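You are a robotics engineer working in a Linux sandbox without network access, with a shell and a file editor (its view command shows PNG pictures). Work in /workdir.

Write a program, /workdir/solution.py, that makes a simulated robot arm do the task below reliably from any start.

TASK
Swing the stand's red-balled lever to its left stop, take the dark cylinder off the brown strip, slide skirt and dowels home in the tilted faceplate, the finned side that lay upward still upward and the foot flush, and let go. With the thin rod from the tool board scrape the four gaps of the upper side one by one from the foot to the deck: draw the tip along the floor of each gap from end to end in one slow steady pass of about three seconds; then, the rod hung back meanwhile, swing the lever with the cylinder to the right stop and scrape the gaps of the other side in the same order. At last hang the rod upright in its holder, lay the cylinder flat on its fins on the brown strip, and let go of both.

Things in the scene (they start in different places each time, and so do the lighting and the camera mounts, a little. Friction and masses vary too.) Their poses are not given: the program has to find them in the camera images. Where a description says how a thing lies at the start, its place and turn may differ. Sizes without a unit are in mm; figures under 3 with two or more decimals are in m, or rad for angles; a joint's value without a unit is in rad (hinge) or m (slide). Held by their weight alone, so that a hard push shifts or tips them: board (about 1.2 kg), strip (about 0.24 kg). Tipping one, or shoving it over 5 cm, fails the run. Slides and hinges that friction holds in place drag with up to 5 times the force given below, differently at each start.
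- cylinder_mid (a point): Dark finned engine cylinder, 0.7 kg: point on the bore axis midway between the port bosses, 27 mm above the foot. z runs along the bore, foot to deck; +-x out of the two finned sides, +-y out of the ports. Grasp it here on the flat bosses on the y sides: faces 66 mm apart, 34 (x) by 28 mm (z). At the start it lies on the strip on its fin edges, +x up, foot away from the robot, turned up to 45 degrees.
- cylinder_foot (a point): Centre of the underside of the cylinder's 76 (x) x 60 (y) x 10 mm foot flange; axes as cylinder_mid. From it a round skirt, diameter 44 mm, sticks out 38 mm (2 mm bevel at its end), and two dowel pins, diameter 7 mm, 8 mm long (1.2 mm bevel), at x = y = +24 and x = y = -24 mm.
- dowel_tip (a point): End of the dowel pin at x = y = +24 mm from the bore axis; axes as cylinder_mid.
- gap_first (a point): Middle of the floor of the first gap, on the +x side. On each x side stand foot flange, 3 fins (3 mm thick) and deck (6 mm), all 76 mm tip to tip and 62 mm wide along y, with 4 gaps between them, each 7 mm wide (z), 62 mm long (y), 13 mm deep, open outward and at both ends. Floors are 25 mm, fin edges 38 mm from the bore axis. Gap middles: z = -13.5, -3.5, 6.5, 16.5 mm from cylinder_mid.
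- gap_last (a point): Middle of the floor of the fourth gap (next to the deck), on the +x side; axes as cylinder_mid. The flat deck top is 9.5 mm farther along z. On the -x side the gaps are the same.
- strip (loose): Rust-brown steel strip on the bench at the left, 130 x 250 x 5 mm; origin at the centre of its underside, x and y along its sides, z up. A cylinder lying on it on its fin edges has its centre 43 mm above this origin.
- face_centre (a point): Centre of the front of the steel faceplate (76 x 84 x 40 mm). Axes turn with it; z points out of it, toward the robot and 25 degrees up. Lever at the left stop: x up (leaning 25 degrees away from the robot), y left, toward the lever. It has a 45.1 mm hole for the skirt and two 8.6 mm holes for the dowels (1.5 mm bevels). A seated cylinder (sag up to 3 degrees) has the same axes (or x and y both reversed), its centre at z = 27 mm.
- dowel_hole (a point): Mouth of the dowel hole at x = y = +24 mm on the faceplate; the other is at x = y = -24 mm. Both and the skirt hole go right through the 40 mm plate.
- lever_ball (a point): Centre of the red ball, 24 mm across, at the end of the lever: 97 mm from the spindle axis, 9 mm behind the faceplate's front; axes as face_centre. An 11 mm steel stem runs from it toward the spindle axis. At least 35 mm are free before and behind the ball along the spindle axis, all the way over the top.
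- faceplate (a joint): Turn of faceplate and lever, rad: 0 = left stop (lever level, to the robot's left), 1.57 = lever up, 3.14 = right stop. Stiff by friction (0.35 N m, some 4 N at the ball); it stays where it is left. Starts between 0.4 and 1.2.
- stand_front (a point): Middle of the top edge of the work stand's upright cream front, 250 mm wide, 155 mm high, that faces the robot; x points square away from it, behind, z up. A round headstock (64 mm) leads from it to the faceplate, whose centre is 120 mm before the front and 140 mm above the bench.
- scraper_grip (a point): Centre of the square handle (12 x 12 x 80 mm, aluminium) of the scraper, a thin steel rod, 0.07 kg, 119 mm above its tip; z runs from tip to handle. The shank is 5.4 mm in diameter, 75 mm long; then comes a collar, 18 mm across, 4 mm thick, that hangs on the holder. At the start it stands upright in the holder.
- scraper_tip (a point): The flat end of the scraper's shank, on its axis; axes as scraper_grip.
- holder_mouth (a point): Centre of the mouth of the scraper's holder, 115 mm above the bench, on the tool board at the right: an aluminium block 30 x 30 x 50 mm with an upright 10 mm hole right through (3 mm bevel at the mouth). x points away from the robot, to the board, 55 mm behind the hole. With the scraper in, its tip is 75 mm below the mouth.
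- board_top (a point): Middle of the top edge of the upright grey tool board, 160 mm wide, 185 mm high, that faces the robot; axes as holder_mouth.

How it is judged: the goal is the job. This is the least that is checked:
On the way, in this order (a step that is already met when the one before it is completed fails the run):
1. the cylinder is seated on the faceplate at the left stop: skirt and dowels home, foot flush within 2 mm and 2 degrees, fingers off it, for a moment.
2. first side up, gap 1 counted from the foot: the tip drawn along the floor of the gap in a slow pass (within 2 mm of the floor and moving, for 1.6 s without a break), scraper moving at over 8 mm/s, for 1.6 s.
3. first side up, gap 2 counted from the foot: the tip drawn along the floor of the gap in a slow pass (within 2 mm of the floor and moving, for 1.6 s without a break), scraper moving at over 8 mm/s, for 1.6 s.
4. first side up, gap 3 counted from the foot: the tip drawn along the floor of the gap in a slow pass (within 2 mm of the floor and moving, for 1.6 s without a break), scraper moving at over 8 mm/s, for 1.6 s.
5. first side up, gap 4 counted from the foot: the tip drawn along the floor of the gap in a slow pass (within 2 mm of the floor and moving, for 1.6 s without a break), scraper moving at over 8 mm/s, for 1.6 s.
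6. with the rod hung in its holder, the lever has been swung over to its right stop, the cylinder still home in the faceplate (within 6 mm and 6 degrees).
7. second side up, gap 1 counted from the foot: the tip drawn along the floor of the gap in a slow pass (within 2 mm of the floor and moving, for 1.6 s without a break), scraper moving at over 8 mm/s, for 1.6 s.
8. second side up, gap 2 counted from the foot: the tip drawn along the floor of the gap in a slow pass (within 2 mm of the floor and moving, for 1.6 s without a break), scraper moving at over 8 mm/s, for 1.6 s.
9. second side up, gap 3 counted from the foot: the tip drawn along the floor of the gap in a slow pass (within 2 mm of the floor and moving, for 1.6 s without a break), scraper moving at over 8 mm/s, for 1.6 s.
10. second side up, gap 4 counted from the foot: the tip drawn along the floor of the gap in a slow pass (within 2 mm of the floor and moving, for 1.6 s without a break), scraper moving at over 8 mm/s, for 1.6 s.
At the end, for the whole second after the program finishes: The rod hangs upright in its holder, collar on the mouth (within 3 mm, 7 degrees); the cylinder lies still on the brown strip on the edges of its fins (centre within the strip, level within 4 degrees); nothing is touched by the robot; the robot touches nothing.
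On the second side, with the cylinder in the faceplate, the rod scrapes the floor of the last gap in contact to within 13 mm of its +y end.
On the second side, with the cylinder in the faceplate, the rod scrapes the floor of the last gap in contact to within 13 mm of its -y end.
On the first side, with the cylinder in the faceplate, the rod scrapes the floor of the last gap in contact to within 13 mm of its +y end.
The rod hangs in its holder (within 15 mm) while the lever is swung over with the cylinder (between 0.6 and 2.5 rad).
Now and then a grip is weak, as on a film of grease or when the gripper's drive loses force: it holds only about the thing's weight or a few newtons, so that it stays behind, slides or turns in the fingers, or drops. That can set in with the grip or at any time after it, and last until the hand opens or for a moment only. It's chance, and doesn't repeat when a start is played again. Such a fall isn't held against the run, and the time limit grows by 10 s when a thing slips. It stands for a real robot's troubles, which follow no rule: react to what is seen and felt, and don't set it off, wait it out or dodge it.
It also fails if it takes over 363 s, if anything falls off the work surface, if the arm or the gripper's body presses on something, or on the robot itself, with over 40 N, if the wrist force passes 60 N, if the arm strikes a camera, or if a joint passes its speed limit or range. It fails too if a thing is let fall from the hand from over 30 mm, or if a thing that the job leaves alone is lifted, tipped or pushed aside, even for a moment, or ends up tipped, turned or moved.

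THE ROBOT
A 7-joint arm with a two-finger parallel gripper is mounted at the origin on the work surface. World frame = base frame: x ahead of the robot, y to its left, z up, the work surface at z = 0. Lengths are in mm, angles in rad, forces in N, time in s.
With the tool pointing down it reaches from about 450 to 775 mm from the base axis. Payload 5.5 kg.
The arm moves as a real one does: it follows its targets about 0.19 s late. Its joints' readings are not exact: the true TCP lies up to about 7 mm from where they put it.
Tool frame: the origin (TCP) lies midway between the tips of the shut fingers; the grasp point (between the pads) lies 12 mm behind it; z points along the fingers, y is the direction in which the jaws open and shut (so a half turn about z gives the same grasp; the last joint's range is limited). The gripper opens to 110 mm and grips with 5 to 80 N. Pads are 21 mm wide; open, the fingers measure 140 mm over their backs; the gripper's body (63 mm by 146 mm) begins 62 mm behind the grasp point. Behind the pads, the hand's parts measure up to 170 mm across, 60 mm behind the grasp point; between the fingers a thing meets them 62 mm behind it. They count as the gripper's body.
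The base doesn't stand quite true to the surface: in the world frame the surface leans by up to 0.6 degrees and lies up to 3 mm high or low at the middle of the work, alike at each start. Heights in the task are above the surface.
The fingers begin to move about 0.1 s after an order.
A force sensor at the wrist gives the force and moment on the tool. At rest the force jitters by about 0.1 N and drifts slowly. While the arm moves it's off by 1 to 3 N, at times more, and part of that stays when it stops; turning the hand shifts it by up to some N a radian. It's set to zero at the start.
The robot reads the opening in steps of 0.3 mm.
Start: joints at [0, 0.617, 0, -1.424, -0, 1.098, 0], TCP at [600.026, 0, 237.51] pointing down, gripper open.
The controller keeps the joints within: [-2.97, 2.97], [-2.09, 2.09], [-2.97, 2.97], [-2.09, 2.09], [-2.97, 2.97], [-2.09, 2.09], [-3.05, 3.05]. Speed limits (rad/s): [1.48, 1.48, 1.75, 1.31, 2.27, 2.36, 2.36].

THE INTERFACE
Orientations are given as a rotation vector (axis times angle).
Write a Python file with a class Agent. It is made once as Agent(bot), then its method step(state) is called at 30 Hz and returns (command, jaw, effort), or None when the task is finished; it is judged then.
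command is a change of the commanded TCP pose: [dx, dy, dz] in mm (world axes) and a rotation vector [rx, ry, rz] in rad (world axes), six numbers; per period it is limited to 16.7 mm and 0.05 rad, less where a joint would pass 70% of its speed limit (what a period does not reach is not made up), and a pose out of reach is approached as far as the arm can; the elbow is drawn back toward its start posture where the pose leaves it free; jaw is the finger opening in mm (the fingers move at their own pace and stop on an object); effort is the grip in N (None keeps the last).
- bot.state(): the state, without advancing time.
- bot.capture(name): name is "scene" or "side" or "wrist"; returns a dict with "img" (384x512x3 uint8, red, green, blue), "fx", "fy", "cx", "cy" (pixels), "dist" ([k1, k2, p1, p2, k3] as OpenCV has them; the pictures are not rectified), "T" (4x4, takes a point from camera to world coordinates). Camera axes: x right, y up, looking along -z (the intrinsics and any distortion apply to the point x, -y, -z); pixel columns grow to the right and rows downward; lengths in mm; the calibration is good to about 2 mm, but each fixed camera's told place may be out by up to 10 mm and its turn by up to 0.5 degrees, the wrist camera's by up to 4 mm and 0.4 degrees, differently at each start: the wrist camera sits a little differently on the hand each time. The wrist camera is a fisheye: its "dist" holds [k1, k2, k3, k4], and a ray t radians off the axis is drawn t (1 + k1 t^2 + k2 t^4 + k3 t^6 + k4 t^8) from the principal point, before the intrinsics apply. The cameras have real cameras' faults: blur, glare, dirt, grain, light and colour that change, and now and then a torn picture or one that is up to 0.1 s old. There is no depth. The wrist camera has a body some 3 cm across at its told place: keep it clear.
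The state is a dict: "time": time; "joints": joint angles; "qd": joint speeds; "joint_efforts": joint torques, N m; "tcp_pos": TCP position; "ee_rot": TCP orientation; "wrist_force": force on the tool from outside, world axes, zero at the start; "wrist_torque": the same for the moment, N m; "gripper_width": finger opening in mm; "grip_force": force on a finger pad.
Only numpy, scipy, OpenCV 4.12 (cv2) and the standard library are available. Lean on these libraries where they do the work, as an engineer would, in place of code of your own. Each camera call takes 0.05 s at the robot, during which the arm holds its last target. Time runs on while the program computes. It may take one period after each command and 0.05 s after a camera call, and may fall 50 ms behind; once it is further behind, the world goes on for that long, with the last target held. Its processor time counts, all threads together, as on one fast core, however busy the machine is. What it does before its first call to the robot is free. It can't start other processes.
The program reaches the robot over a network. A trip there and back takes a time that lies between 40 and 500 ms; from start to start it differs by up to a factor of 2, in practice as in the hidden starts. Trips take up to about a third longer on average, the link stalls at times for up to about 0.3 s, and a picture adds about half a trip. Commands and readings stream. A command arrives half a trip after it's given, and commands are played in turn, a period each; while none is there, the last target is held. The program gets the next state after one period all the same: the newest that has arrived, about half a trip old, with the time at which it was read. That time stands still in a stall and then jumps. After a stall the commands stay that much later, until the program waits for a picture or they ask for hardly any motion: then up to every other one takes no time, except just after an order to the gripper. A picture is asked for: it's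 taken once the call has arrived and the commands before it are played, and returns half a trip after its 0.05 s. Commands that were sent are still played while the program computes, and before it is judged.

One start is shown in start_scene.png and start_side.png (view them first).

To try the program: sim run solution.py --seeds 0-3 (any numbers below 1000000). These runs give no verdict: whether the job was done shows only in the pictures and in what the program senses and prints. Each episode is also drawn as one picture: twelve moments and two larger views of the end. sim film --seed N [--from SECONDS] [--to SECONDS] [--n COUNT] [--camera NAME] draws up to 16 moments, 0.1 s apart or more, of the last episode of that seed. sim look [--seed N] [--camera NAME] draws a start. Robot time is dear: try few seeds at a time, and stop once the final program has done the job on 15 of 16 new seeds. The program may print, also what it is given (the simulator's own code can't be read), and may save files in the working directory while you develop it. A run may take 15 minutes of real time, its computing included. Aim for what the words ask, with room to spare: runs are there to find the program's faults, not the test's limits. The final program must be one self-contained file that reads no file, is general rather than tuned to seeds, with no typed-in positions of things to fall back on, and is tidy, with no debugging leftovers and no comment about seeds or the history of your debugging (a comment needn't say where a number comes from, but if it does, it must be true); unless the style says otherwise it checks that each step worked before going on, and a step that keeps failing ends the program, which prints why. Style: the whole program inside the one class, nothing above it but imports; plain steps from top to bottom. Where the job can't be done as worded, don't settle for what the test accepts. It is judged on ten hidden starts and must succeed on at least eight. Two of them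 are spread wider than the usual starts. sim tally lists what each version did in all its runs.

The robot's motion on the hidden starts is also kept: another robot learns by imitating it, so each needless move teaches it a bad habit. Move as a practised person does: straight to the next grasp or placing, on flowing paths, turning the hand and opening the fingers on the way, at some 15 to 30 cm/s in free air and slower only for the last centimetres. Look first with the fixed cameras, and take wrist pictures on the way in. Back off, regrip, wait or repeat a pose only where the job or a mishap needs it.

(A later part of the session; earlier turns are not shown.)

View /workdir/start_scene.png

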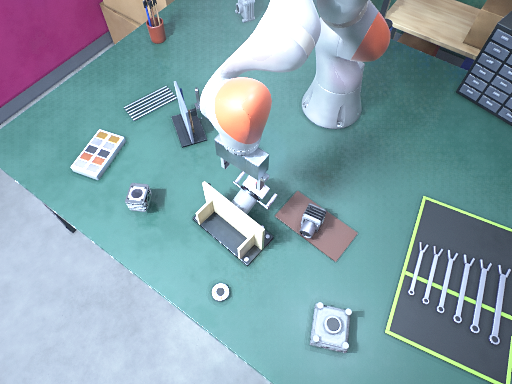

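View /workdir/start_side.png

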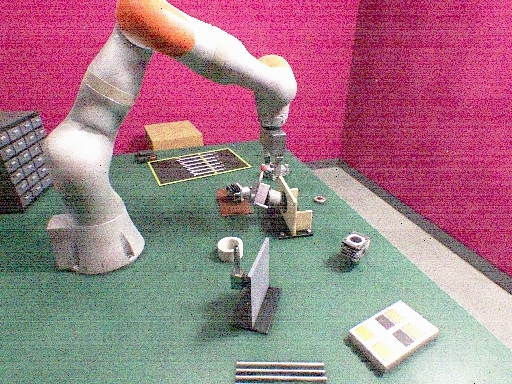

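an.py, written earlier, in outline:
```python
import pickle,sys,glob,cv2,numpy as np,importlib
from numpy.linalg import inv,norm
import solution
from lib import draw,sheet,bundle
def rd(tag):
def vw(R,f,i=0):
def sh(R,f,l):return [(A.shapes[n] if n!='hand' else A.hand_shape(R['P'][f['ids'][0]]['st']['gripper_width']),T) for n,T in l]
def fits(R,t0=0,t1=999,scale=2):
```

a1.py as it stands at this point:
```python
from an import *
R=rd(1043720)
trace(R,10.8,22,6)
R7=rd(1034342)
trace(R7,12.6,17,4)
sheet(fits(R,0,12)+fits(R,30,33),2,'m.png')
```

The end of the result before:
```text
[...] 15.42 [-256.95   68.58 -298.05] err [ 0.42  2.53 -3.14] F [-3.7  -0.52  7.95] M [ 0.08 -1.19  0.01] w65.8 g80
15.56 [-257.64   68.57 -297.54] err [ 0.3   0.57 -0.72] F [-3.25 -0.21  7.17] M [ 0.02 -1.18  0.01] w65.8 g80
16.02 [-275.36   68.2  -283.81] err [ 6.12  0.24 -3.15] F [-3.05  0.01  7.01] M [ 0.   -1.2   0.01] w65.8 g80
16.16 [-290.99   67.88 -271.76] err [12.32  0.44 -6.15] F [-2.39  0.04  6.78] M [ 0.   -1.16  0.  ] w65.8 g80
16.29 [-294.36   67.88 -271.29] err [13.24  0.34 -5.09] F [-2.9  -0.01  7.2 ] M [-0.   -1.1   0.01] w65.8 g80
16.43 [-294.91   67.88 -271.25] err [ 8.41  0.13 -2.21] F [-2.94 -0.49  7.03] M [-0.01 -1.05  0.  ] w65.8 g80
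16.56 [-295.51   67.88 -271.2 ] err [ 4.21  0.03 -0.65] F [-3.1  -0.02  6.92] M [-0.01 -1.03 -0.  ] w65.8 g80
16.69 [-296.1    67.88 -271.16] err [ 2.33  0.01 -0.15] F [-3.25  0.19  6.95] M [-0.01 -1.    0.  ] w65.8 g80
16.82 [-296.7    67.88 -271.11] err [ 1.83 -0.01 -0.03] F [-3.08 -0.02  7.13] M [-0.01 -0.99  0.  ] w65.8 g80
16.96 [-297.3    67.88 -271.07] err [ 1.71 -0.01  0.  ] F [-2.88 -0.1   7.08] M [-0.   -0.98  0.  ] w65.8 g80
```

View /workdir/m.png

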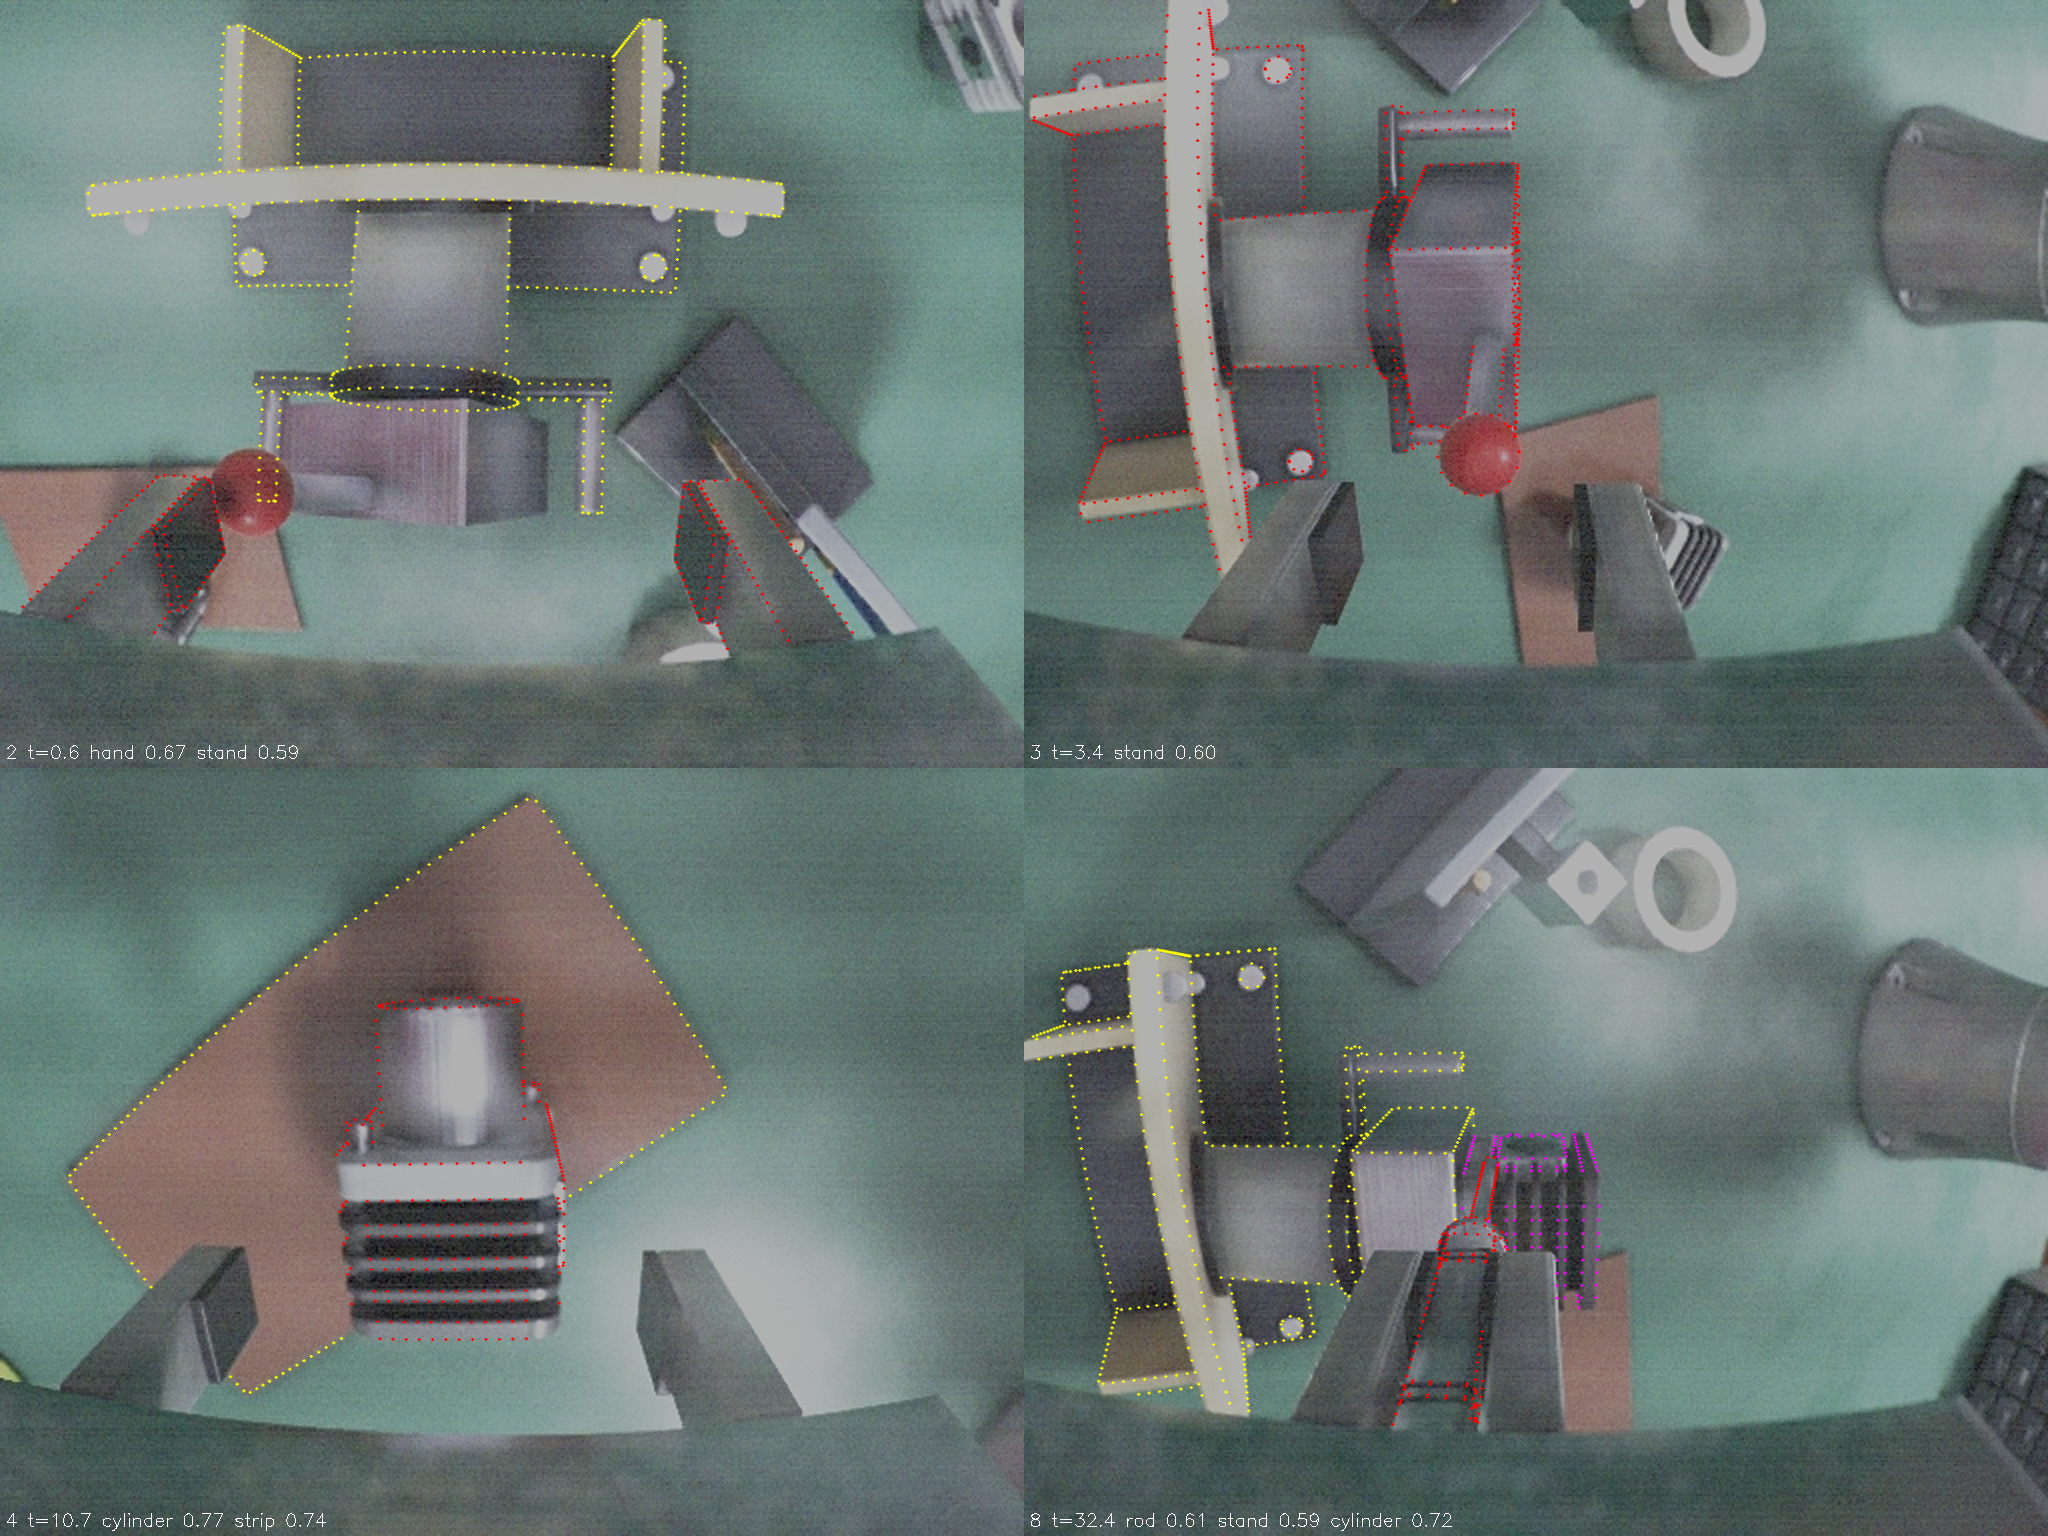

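```bash
cd /workdir && awk '/^seed 6: ran/,/^seed 7: ran/' o1.txt | grep -E "see (stand|cyl|load)|seated|lying|laid" | cut -c1-200; cat > a1.py <<'EOF'
from an import *
R=rd(1043720)
trace(R,21.8,25.2,3)
for f in R['F']:
    if f['things'][0][0]=='hand': print(f['score'], (inv(R['P'][f['ids'][0]]['T'])@f['things'][0][1]))
EOF
python3 a1.py
```

```text
       3.4 see stand [ 0.395  0.304 -0.631 -0.001 -0.001 -0.001 -0.   ] 0.576 1.205
       3.4 see stand [ 0.553 -0.153  0.367  0.001 -0.002 -0.001  0.003] 0.597 1.203
      10.7 lying [0.865 0.997 1.173] 0.772
      14.7 see load [0.555 0.525] [ 0.238 -0.108 -0.103]
      14.7 see stand [-0.921  0.654  0.258 -0.    -0.     0.001 -0.   ] 0.535 -0.0
      24.6 seated [ 4.629 -0.919  1.522] [ 0.002 -0.004  0.   ] [ 1.307 -1.089 14.286] 0.0
     24.9 s  Cylinder seated, pushed with 14 N
      32.4 see load [0.637 0.613] [-0.213 -0.025  0.133]
      32.4 see stand [ 0.803 -0.655 -0.084 -0.002 -0.002 -0.001 -0.001] 0.592 -0.001
      32.4 see cylinder [-0.013 -0.036  1.176  0.    -0.007 -0.001] 0.715
      32.4 see cylinder [-0.023 -0.04   0.012  0.    -0.002 -0.001] 0.708
      32.4 see cylinder [-0.01  -0.039 -0.223  0.     0.001 -0.   ] 0.474
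      32.4 seated depth 1.975 0.775
      38.2 see load [0.671 0.659] [-0.163  0.013  0.072]
      43.5 see load [0.663 0.623] [-0.019  0.12   0.08 ]
      48.9 see load [0.667 0.656] [-0.211  0.005  0.26 ]
      54.2 see load [0.643 0.612] [-0.102  0.034  0.078]
      56.5 see load [0.688 0.665] [0.049 0.136 0.062]
      62.2 see stand [ 0.751  0.19  -0.311  0.001  0.    -0.     0.   ] 0.628 -0.001
      62.2 see stand [ 0.008 -0.185 -0.034  0.001 -0.    -0.     0.006] 0.658 -0.004
      77.5 see load [0.62  0.639] [1.373 0.045 1.391]
      77.5 see stand [-0.517 -0.05   0.411 -0.001 -0.001 -0.001 -0.001] 0.615 3.141
      77.5 see cylinder [-0.02  -0.041 -0.826  0.     0.003 -0.001] 0.768
      77.5 see cylinder [-0.02  -0.041 -0.825  0.     0.003 -0.001] 0.768
      77.5 see cylinder [-0.022 -0.082  0.066 -0.     0.    -0.001] 0.46
      77.5 seated depth -0.026 0.828
      83.8 see load [0.679 0.645] [0.019 0.073 0.037]
      89.1 see load [0.643 0.628] [0.135 0.059 0.062]
      94.6 see load [0.677 0.646] [0.002 0.107 0.014]
     100.1 see load [0.656 0.612] [0.062 0.08  0.04 ]
     101.6 see load [0.635 0.609] [-0.027  0.21   0.009]
     101.6 see stand [-0.08  -0.05  -0.032  0.    -0.001 -0.001  0.   ] 0.663 3.141
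     101.6 see cylinder [-0.064 -0.096  0.628 -0.    -0.007 -0.001] 0.71
     101.6 see cylinder [-0.039 -0.107 -0.59   0.    -0.005 -0.001] 0.702
     101.6 see cylinder [ 0.017 -0.034 -1.701  0.001  0.005 -0.   ] 0.337
     101.6 seated depth 1.427 0.77
     108.5 see load [0.651 0.617] [-0.     0.181  0.026]
     110.8 see load [0.697 0.656] [0.222 0.103 0.037]
     117.3 see stand [ 0.539 -0.113  0.169  0.001  0.    -0.001  0.001] 0.571 3.143
     117.3 see cylinder [-0.162 -0.069  0.833  0.001 -0.012 -0.002] 0.879
     117.3 see cylinder [-0.281 -0.08  -0.43   0.001 -0.007 -0.002] 0.877
     117.3 see cylinder [-0.189 -0.054 -0.72   0.001 -0.001 -0.002] 0.658
     117.3 seated depth 1.63 0.939
     122.4 see load [0.683 0.649] [-0.113 -0.094  0.728]
     124.0 laid 0.833 [ 0.01  -1.574  5.95 ]
     125.7 lying [-0.222  0.08  -1.105] 0.778
21.82 [-386.66   33.72 -350.89] err [ 1.89 -0.    0.23] F [-2.97  0.29  6.73] M [-0.   -1.13 -0.02] w65.8 g80
21.93 [-388.86   33.72 -350.89] err [3.64 0.   0.23] F [-2.63  0.47  6.93] M [-0.   -1.13  0.  ] w65.8 g80
22.02 [-391.06   33.72 -350.89] err [5.39 0.01 0.23] F [-2.6   0.13  6.84] M [ 0.   -1.13 -0.01] w65.8 g80
22.12 [-393.26   33.72 -350.9 ] err [7.14 0.   0.23] F [-2.47 -0.03  7.08] M [-0.01 -1.13 -0.01] w65.8 g80
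22.23 [-395.46   33.72 -350.9 ] err [8.53 0.01 0.22] F [-2.4   0.13  6.9 ] M [-0.  -1.1 -0. ] w65.8 g80
22.32 [-397.67   33.71 -350.88] err [9.13 0.01 0.22] F [-1.8   0.25  7.16] M [ 0.   -1.12 -0.01] w65.8 g80
22.43 [-399.91   33.71 -350.84] err [9.35 0.01 0.22] F [-2.78  0.13  7.16] M [ 0.01 -1.13 -0.01] w65.8 g80
22.52 [-402.11   33.71 -350.84] err [9.43 0.   0.23] F [-2.37  0.45  7.02] M [ 0.01 -1.13 -0.02] w65.8 g80
22.62 [-404.31   33.7  -350.85] err [9.46 0.01 0.23] F [-2.69  0.35  7.36] M [ 0.01 -1.12 -0.02] w65.8 g80
22.73 [-406.51   33.7  -350.85] err [9.46 0.01 0.23] F [-2.71  0.7   7.15] M [-0.   -1.12  0.01] w65.8 g80
22.82 [-408.29   33.7  -350.85] err [9.06 0.   0.24] F [-2.82  0.29  7.26] M [ 0.03 -1.09 -0.01] w65.8 g80
22.93 [-409.47   33.7  -350.85] err [ 8.06 -0.01  0.26] F [-2.41  0.17  7.94] M [ 0.06 -1.06  0.  ] w65.8 g80
23.02 [-410.48   33.7  -350.85] err [ 6.89 -0.03  0.29] F [-2.14 -0.5   8.59] M [ 0.11 -1.    0.01] w65.8 g80
23.12 [-411.37   33.69 -350.83] err [ 5.67 -0.03  0.31] F [-2.32 -0.51  9.63] M [ 0.13 -0.96  0.03] w65.8 g80
23.22 [-412.16   33.68 -350.79] err [ 4.81 -0.04  0.32] F [-2.18 -0.91  9.65] M [ 0.16 -0.93  0.03] w65.8 g80
23.32 [-412.85   33.66 -350.76] err [ 4.   -0.03  0.31] F [-2.08 -0.8  10.29] M [ 0.18 -0.88  0.02] w65.8 g80
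23.42 [-413.48   33.65 -350.7 ] err [ 3.58 -0.03  0.29] F [-1.69 -1.05 10.92] M [ 0.19 -0.85  0.03] w65.8 g80
23.52 [-414.02   33.63 -350.65] err [ 3.1  -0.03  0.27] F [-1.56 -1.05 10.96] M [ 0.23 -0.84  0.02] w65.8 g80
23.62 [-414.5    33.62 -350.6 ] err [ 2.75 -0.03  0.25] F [-1.61 -1.42 10.77] M [ 0.25 -0.83  0.04] w65.8 g80
23.73 [-414.95   33.59 -350.52] err [ 2.44 -0.03  0.24] F [-1.35 -1.49 10.6 ] M [ 0.25 -0.83  0.03] w65.8 g80
23.82 [-415.34   33.57 -350.47] err [ 2.17 -0.02  0.22] F [-1.18 -1.13 10.13] M [ 0.26 -0.83  0.04] w65.8 g80
23.93 [-415.75   33.55 -350.34] err [ 1.92 -0.02  0.2 ] F [-1.36 -1.04  9.84] M [ 0.26 -0.85  0.03] w65.8 g80
24.02 [-416.07   33.53 -350.28] err [ 1.71 -0.02  0.2 ] F [-1.7  -1.07  9.53] M [ 0.24 -0.87  0.03] w65.8 g80
24.12 [-416.37   33.51 -350.26] err [ 1.55 -0.02  0.2 ] F [-1.44 -1.31  8.86] M [ 0.23 -0.88  0.04] w65.8 g80
24.23 [-416.69   33.5  -350.2 ] err [ 1.44 -0.02  0.21] F [-1.14 -1.19  8.71] M [ 0.21 -0.89  0.03] w65.8 g80
24.32 [-417.06   33.46 -350.12] err [ 1.48 -0.02  0.23] F [ 1.84 -1.08  7.73] M [ 0.19 -0.41 -0.03] w65.8 g80
24.43 [-417.69   33.2  -349.63] err [1.62 0.01 0.23] F [ 6.28 -0.98  6.88] M [ 0.17  0.25 -0.11] w65.8 g80
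24.52 [-418.61   32.69 -348.65] err [1.67 0.06 0.18] F [10.89 -0.99  5.63] M [ 0.16  0.93 -0.17] w65.8 g80
24.62 [-418.11   32.69 -348.65] err [1.08 0.06 0.22] F [15.54 -0.69  4.68] M [ 0.12  1.66 -0.22] w65.8 g80
24.73 [-418.11   32.69 -348.65] err [0.96 0.06 0.28] F [19.9  -0.55  3.52] M [ 0.1   2.28 -0.22] w65.8 g80
24.82 [-418.11   32.69 -348.65] err [0.88 0.02 0.34] F [20.99 -0.36  3.07] M [ 0.05  2.45 -0.17] w65.8 g80
24.93 [-418.11   32.69 -348.82] err [0.13 0.01 0.3 ] F [ 0.11 -0.17 -0.02] M [ 0.01 -0.6  -0.  ] w74.8 g0
25.02 [-418.12   32.69 -352.05] err [-0.04  0.02  3.4 ] F [0.21 0.04 0.28] M [ 0.   -0.61 -0.  ] w88.0 g0
25.12 [-418.15   32.69 -362.93] err [ 0.04  0.01 14.28] F [0.27 0.01 0.02] M [ 0.01 -0.6  -0.02] w89.8 g0
0.6697326247701257 [[   0.     -1.     -0.    -16.38]
 [  -0.96   -0.      0.29  -32.11]
 [  -0.29   -0.     -0.96 -150.01]
 [   0.      0.      0.      1.  ]]
```

```bash
cd /workdir && cat > a3.py <<'EOF'
from an import *
import os,time
# all in-hand cylinder pictures
D=[]
for fn in sorted(glob.glob('d/run_*.pkl'),key=os.path.getmtime):
    R=rd(fn);seen=set()
    for f in R['F']:
        i=f['ids'][0];p=R['P'][i]
        if f['things'][0][0]=='cylinder' and p['name']=='wrist' and 60<p['st']['gripper_width']<68 and i not in seen and len(f['sigma'])==6:
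            seen.add(i);D.append(dict(fn=fn,P=p,f=f))
pickle.dump(D,open('d/inhand.pkl','wb'));print(len(D))
EOF
python3 a3.py; cat > a4.py <<'EOF'
from an import *
import time
D=pickle.load(open('d/inhand.pkl','rb'));ims=[]
for d in D:
    f=d['f'];p=d['P'];v=A.prepare(dict(p));v.update(T=f['Ts'][0],fixed=False,maps={},hand=f['hand'],robot=[(A.hand_shape(65.8),f['hand'])])
    A.things={n:T for n,T in f['others'] if n!='hand'};A.load='cylinder';A.held=inv(f['hand'])@f['prior'][0][1]
    sc=[];o=A.fit
    def fit(*a,**k):
        r=type(A).fit(A,*a,**k);sc.append((round(r[1],2),(inv(f['hand'])@a[1](r[0])[0][1])));return r
    A.fit=fit;h0=A.held;t=time.process_time();m=A.see_load(v,lost=True);del A.fit
    print(d['fn'][6:13],round(f['t']),round(m,1),round(time.process_time()-t,2),[(s,round(norm(A.apply(T,(0,0,-65))-A.apply(h0,(0,0,-65))))) for s,T in sc])
    im=cv2.resize(p['img'][100:340,80:380,::-1],None,fx=2.2,fy=2.2,interpolation=cv2.INTER_CUBIC);im=cv2.convertScaleAbs(im,alpha=130/np.percentile(im,70))
    e=A.visible(v,[(A.shapes['cylinder'],v['hand']@A.held)],[],7)
    for q in e['pixel']: cv2.circle(im,tuple(((q-(80,100)+.5)*2.2*8-4).astype(int)),7,(0,0,255),-1,cv2.LINE_AA,3)
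    ims.append(im)
sheet(ims[-9:],3,'m.png')
EOF
python3 a4.py
```

View /workdir/m.png

```text
18
1041105 14 1.2 0.36 [(0.78, 1), (0.83, 1), (0.79, 1), (0.82, 1), (0.67, 14), (0.55, 8), (0.55, 9)]
1041105 21 1.1 0.33 [(0.67, 1), (0.74, 1), (0.49, 5), (0.37, 58), (0.48, 38), (0.6, 9), (0.56, 16)]
1045688 16 0.7 0.36 [(0.78, 1), (0.81, 1), (0.8, 1), (0.59, 13), (0.66, 2), (0.59, 13), (0.54, 1)]
1059157 14 1.0 0.43 [(0.63, 1), (0.65, 2), (0.66, 2), (0.51, 12), (0.36, 8), (0.38, 14), (0.55, 0)]
1059157 123 0.5 0.4 [(0.61, 0), (0.63, 1), (0.63, 0), (0.58, 1), (0.52, 15), (0.52, 23), (0.37, 3)]
1056820 16 0.3 0.43 [(0.71, 0), (0.71, 0), (0.72, 0), (0.61, 14), (0.49, 13), (0.63, 2), (0.47, 6)]
1056820 127 0.4 0.32 [(0.8, 0), (0.8, 0), (0.8, 0), (0.63, 4), (0.5, 10), (0.51, 7), (0.62, 17)]
1049368 16 0.9 0.29 [(0.66, 0), (0.7, 1), (0.51, 1), (0.7, 1), (0.45, 16), (0.44, 11), (0.48, 2)]
1049368 109 0.2 0.3 [(0.79, 0), (0.8, 0), (0.77, 0), (0.74, 1), (0.48, 4), (0.52, 14), (0.56, 7)]
1059680 16 0.3 0.33 [(0.56, 0), (0.57, 1), (0.53, 1), (0.46, 14), (0.59, 4), (0.49, 14), (0.35, 58)]
1059680 108 0.6 0.45 [(0.74, 1), (0.74, 1), (0.75, 1), (0.54, 8), (0.66, 3), (0.49, 10), (0.43, 44)]
1043720 15 0.3 0.46 [(0.52, 0), (0.53, 0), (0.4, 7), (0.49, 1), (0.51, 0), (0.38, 21), (0.36, 24)]
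1043720 122 0.7 0.44 [(0.64, 1), (0.65, 1), (0.45, 6), (0.65, 1), (0.47, 20), (0.44, 8), (0.49, 2)]
1034342 16 21.9 0.47 [(0.35, 1), (0.55, 3), (0.75, 22), (0.58, 21), (0.47, 38), (0.56, 35), (0.58, 21)]
1034342 33 23.0 0.51 [(0.45, 1), (0.53, 6), (0.68, 23), (0.41, 20), (0.49, 10), (0.34, 59), (0.4, 55)]
1034342 36 0.1 0.6 [(0.86, 0), (0.86, 0), (0.86, 0), (0.82, 1), (0.81, 1), (0.58, 5), (0.55, 6)]
1034342 45 0.3 0.46 [(0.55, 0), (0.55, 0), (0.55, 0), (0.43, 58), (0.51, 20), (0.35, 41), (0.41, 25)]
1034342 164 4.2 0.44 [(0.54, 2), (0.83, 4), (0.83, 4), (0.72, 5), (0.61, 8), (0.53, 5), (0.46, 36)]
```

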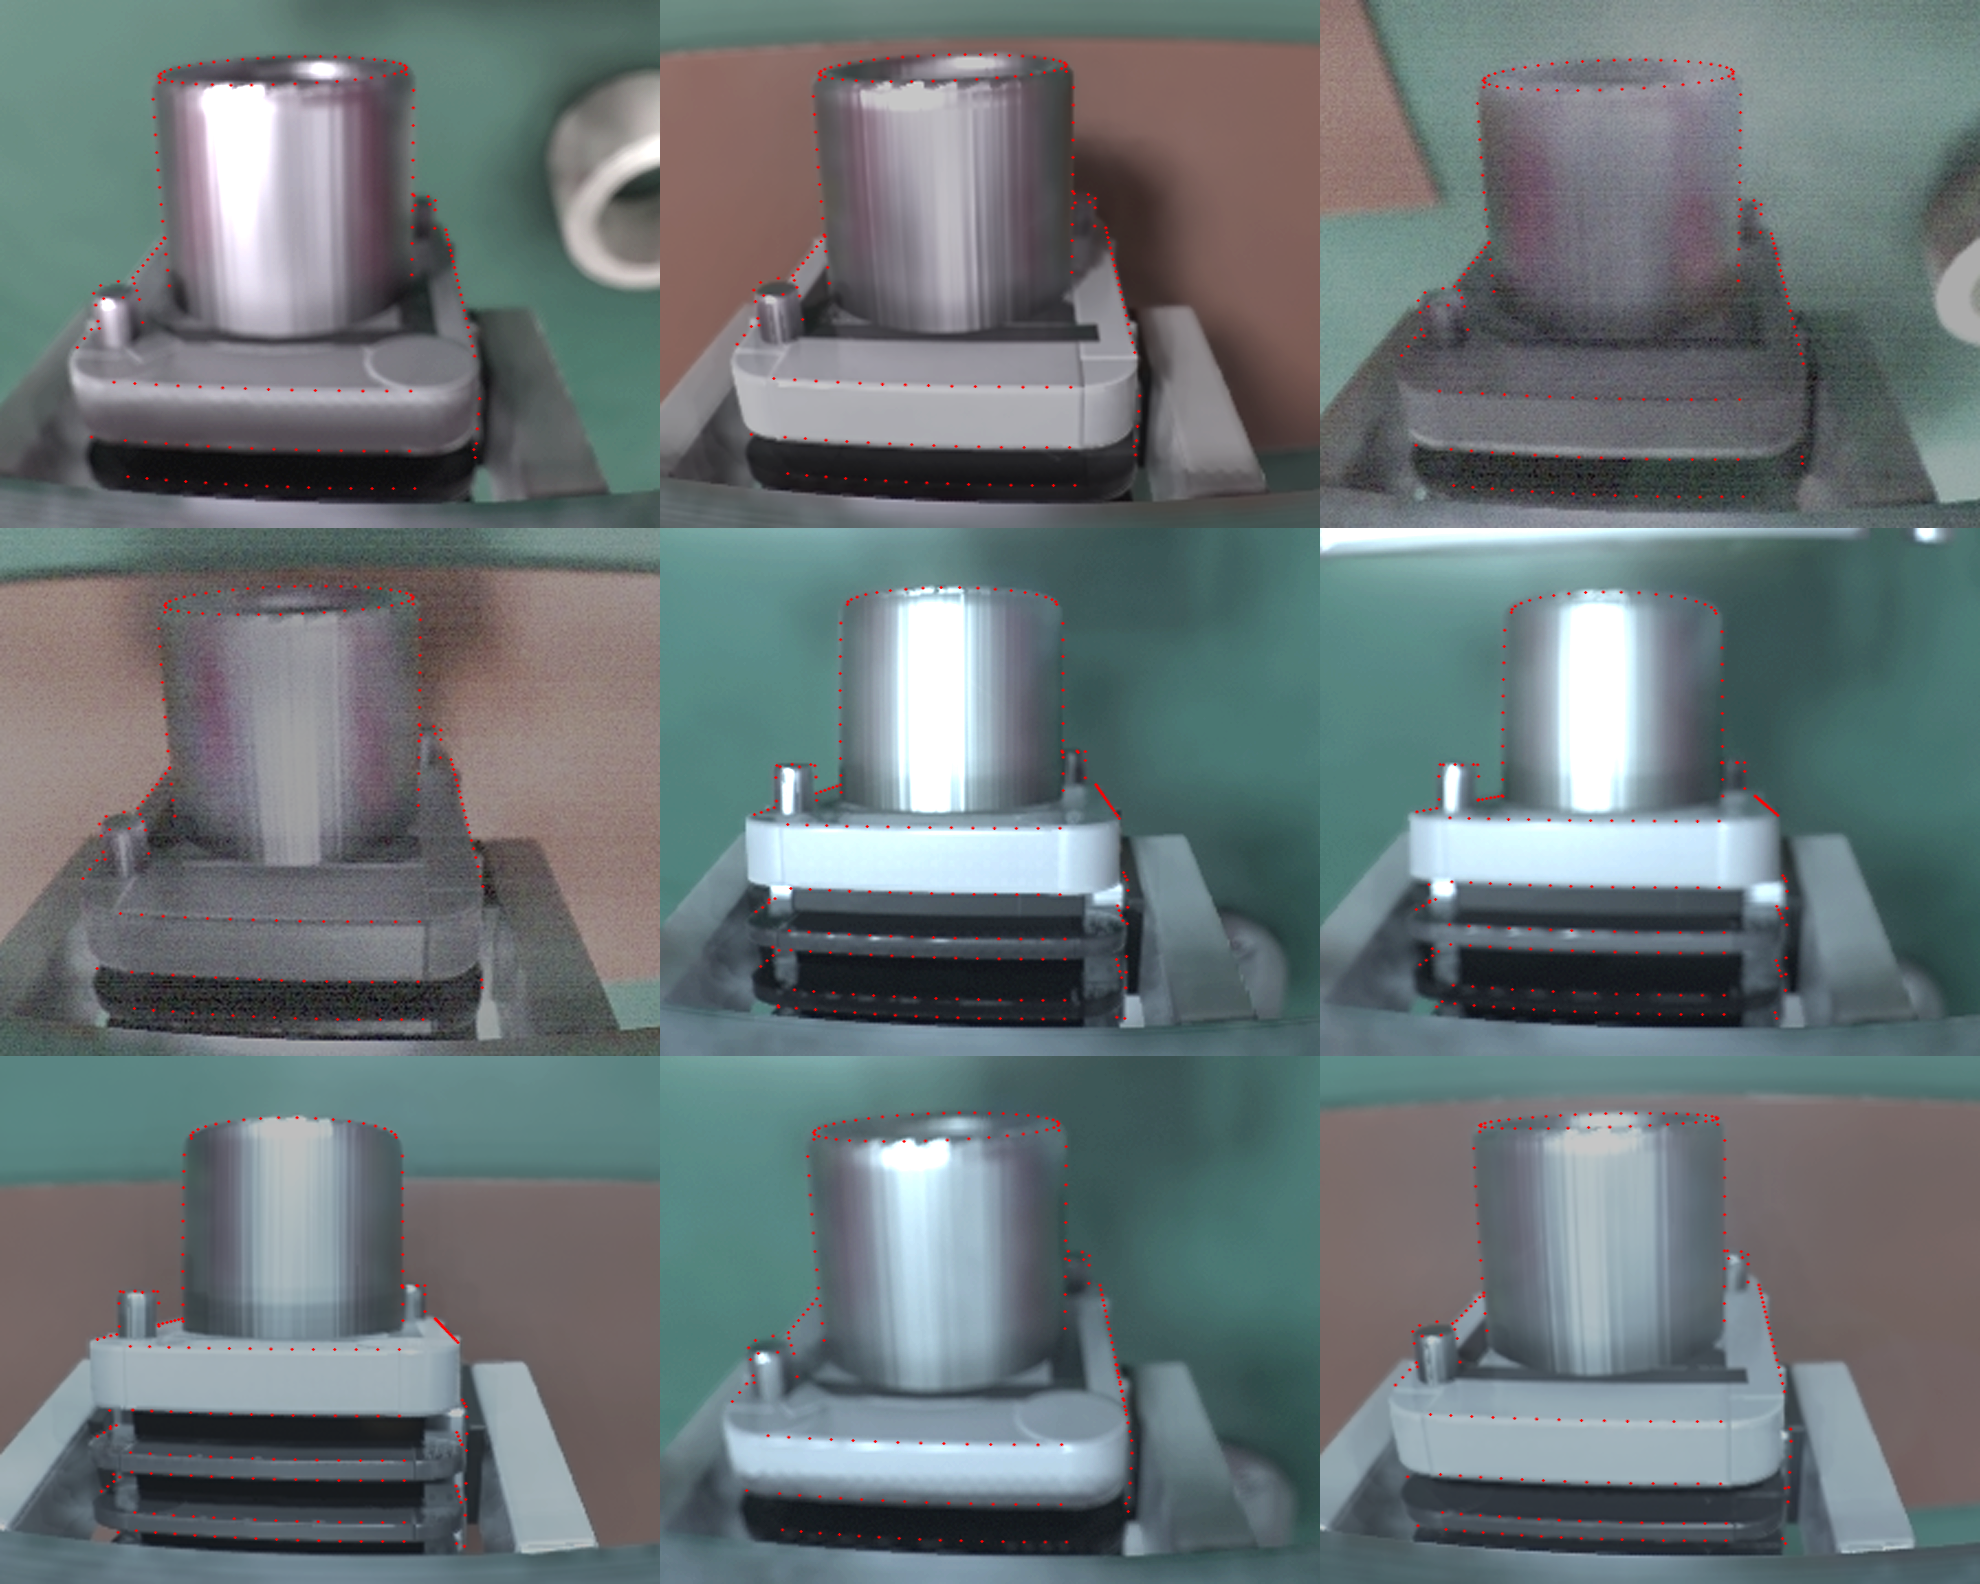

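```bash
cd /workdir && cat > a5.py <<'EOF'
from an import *
import os
ims=[]
for fn in sorted(glob.glob('d/run_*.pkl'),key=os.path.getmtime):
    R=rd(fn);seen=set()
    for j,f in enumerate(R['F']):
        i=f['ids'][0];p=R['P'][i]
        if f['things'][0][0]=='cylinder' and p['name']=='wrist' and f['sigma'][0]==.5 and i not in seen:
            seen.add(i);v=vw(R,f);v['robot']=[(A.hand_shape(p['st']['gripper_width']),f['hand'])]
            oth=[(A.shapes[n],T) for n,T in f['others'] if n!='hand']
            rot=[T for n,T in f['others'] if n=='rotor'][0];seat=rot@A.pose((0,0,27),(0,0,0 if rot[2,0]>0 else np.pi))
            out=[]
            for s0 in (0,1):
                T0=seat@A.pose((-.5-.9*s0,0,1.2*s0),(0,-.032*s0,0))
                q,sc,sd=A.fit([v],lambda q:[(A.shapes['cylinder'],A.nudged(T0,q))],(1,1,1.5,.02,.03,.02),oth,5)
                T=inv(seat)@A.nudged(T0,q);out.append((A.apply(T,(0,0,-27))+(0,0,27),np.degrees(A.turn(T)),round(sc,2)))
            o=max(out,key=lambda o:o[2]);print(fn[6:13],round(f['t']),'w',round(p['st']['gripper_width']),'foot',o[0],'deg',o[1],o[2],'sd',np.degrees(sd[4]).round(2))
            if p['st']['gripper_width']>80:
                c=A.project(v,rot[:3,3]).astype(int);im=p['img'][max(c[1]-50,0):max(c[1]-50,0)+100,c[0]-90:c[0]+90,::-1]
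                ims.append(cv2.resize(cv2.convertScaleAbs(im,alpha=170/np.percentile(im,80)),None,fx=3.5,fy=3.5,interpolation=cv2.INTER_CUBIC))
sheet(ims,3,'m.png')
EOF
python3 a5.py
```

View /workdir/m.png

```text
1045688 24 w 92 foot [-0.25  0.02  0.54] deg [-0.01 -1.18  0.08] 0.95 sd 0.84
1045688 29 w 92 foot [-1.05  0.08  0.62] deg [-0.01 -0.78  0.1 ] 0.94 sd 0.86
1045688 34 w 92 foot [-1.07  0.05  0.66] deg [-0.05 -0.84  0.12] 0.93 sd 0.86
1045688 39 w 92 foot [-1.08  0.08  0.61] deg [-0.04 -0.89  0.12] 0.94 sd 0.86
1045688 45 w 92 foot [-0.39  0.06  0.23] deg [-0.03 -0.66  0.06] 0.93 sd 0.85
1045688 50 w 92 foot [-1.08  0.11  0.53] deg [-0.08 -0.9   0.17] 0.94 sd 0.85
1045688 55 w 92 foot [-1.07  0.04  0.66] deg [-0.14 -0.85  0.18] 0.94 sd 0.86
1059157 22 w 92 foot [-0.54  0.12  1.4 ] deg [ 0.05 -2.15  0.03] 0.96 sd 0.81
1059157 27 w 92 foot [-0.15  0.06  0.76] deg [-0.04 -1.21  0.09] 0.95 sd 0.83
1059157 31 w 92 foot [-0.48  0.04  0.29] deg [-0.11 -0.61  0.12] 0.94 sd 0.85
1059157 36 w 92 foot [-1.2  -0.    0.62] deg [-0.16 -0.55  0.12] 0.95 sd 0.82
1059157 45 w 12 foot [-1.16  0.3   0.29] deg [-0.07 -0.47  0.06] 0.88 sd 0.73
1059157 89 w 11 foot [-1.32  0.09  0.08] deg [-0.19 -0.31  0.03] 0.9 sd 0.73
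1059157 118 w 92 foot [-0.38  0.    0.51] deg [ 0.14 -0.55 -0.11] 0.95 sd 0.82
1056820 25 w 92 foot [-0.24 -0.01  0.48] deg [-0.03 -0.88 -0.02] 0.92 sd 0.9
1056820 30 w 92 foot [-0.25 -0.04  0.28] deg [-0.01 -0.4  -0.05] 0.93 sd 0.91
1056820 35 w 92 foot [-0.26  0.01  0.23] deg [ 0.02 -0.46  0.  ] 0.93 sd 0.86
1056820 46 w 12 foot [-0.82  0.12  0.21] deg [ 0.1  -1.27 -0.05] 0.78 sd 0.82
1056820 91 w 12 foot [-0.94  0.09  0.26] deg [ 0.03 -1.05 -0.06] 0.74 sd 0.81
1056820 121 w 92 foot [-0.7  -0.1   1.33] deg [-0.06 -1.78 -0.04] 0.93 sd 0.85
1049368 30 w 11 foot [-1.2  -0.2   0.29] deg [-0.2  -0.71 -0.16] 0.86 sd 0.74
1049368 74 w 11 foot [-1.28 -0.17  0.13] deg [-0.16 -0.51 -0.16] 0.85 sd 0.74
1049368 104 w 92 foot [-0.53 -0.19  1.47] deg [ 0.13 -2.44 -0.09] 0.93 sd 0.83
1059680 29 w 11 foot [ 0.23 -0.26  1.66] deg [-0.07 -1.78 -0.16] 0.83 sd 0.75
1059680 72 w 11 foot [-0.43 -0.08  0.36] deg [-0.04 -0.33 -0.09] 0.88 sd 0.72
1059680 103 w 92 foot [ 0.43 -0.2   1.38] deg [ 0.31 -1.75 -0.33] 0.94 sd 0.81
1043720 32 w 11 foot [-0.24  0.03  1.3 ] deg [ 0.19 -2.64 -0.11] 0.76 sd 0.81
1043720 77 w 12 foot [-1.12 -0.09 -0.03] deg [ 0.05 -0.67 -0.11] 0.77 sd 0.83
1043720 102 w 12 foot [-0.65 -0.18  1.3 ] deg [ 0.11 -1.87 -0.09] 0.76 sd 0.62
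1043720 117 w 92 foot [-0.58 -0.18  1.25] deg [ 0.06 -2.5  -0.14] 0.91 sd 0.81
1034342 64 w 11 foot [-0.01 -0.22  2.83] deg [-0.18 -0.98 -0.08] 0.82 sd 0.88
1034342 73 w 92 foot [ 0.12 -0.3   1.3 ] deg [ 0.11 -0.62 -0.21] 0.95 sd 0.83
1034342 83 w 11 foot [-1.15 -0.    0.67] deg [ 0.02 -0.6  -0.1 ] 0.84 sd 0.77
1034342 127 w 11 foot [-0.46 -0.03  0.38] deg [-0.01 -0.25 -0.11] 0.77 sd 0.8
1034342 159 w 92 foot [-0.21 -0.26  0.43] deg [ 0.15 -0.98 -0.15] 0.95 sd 0.82
```

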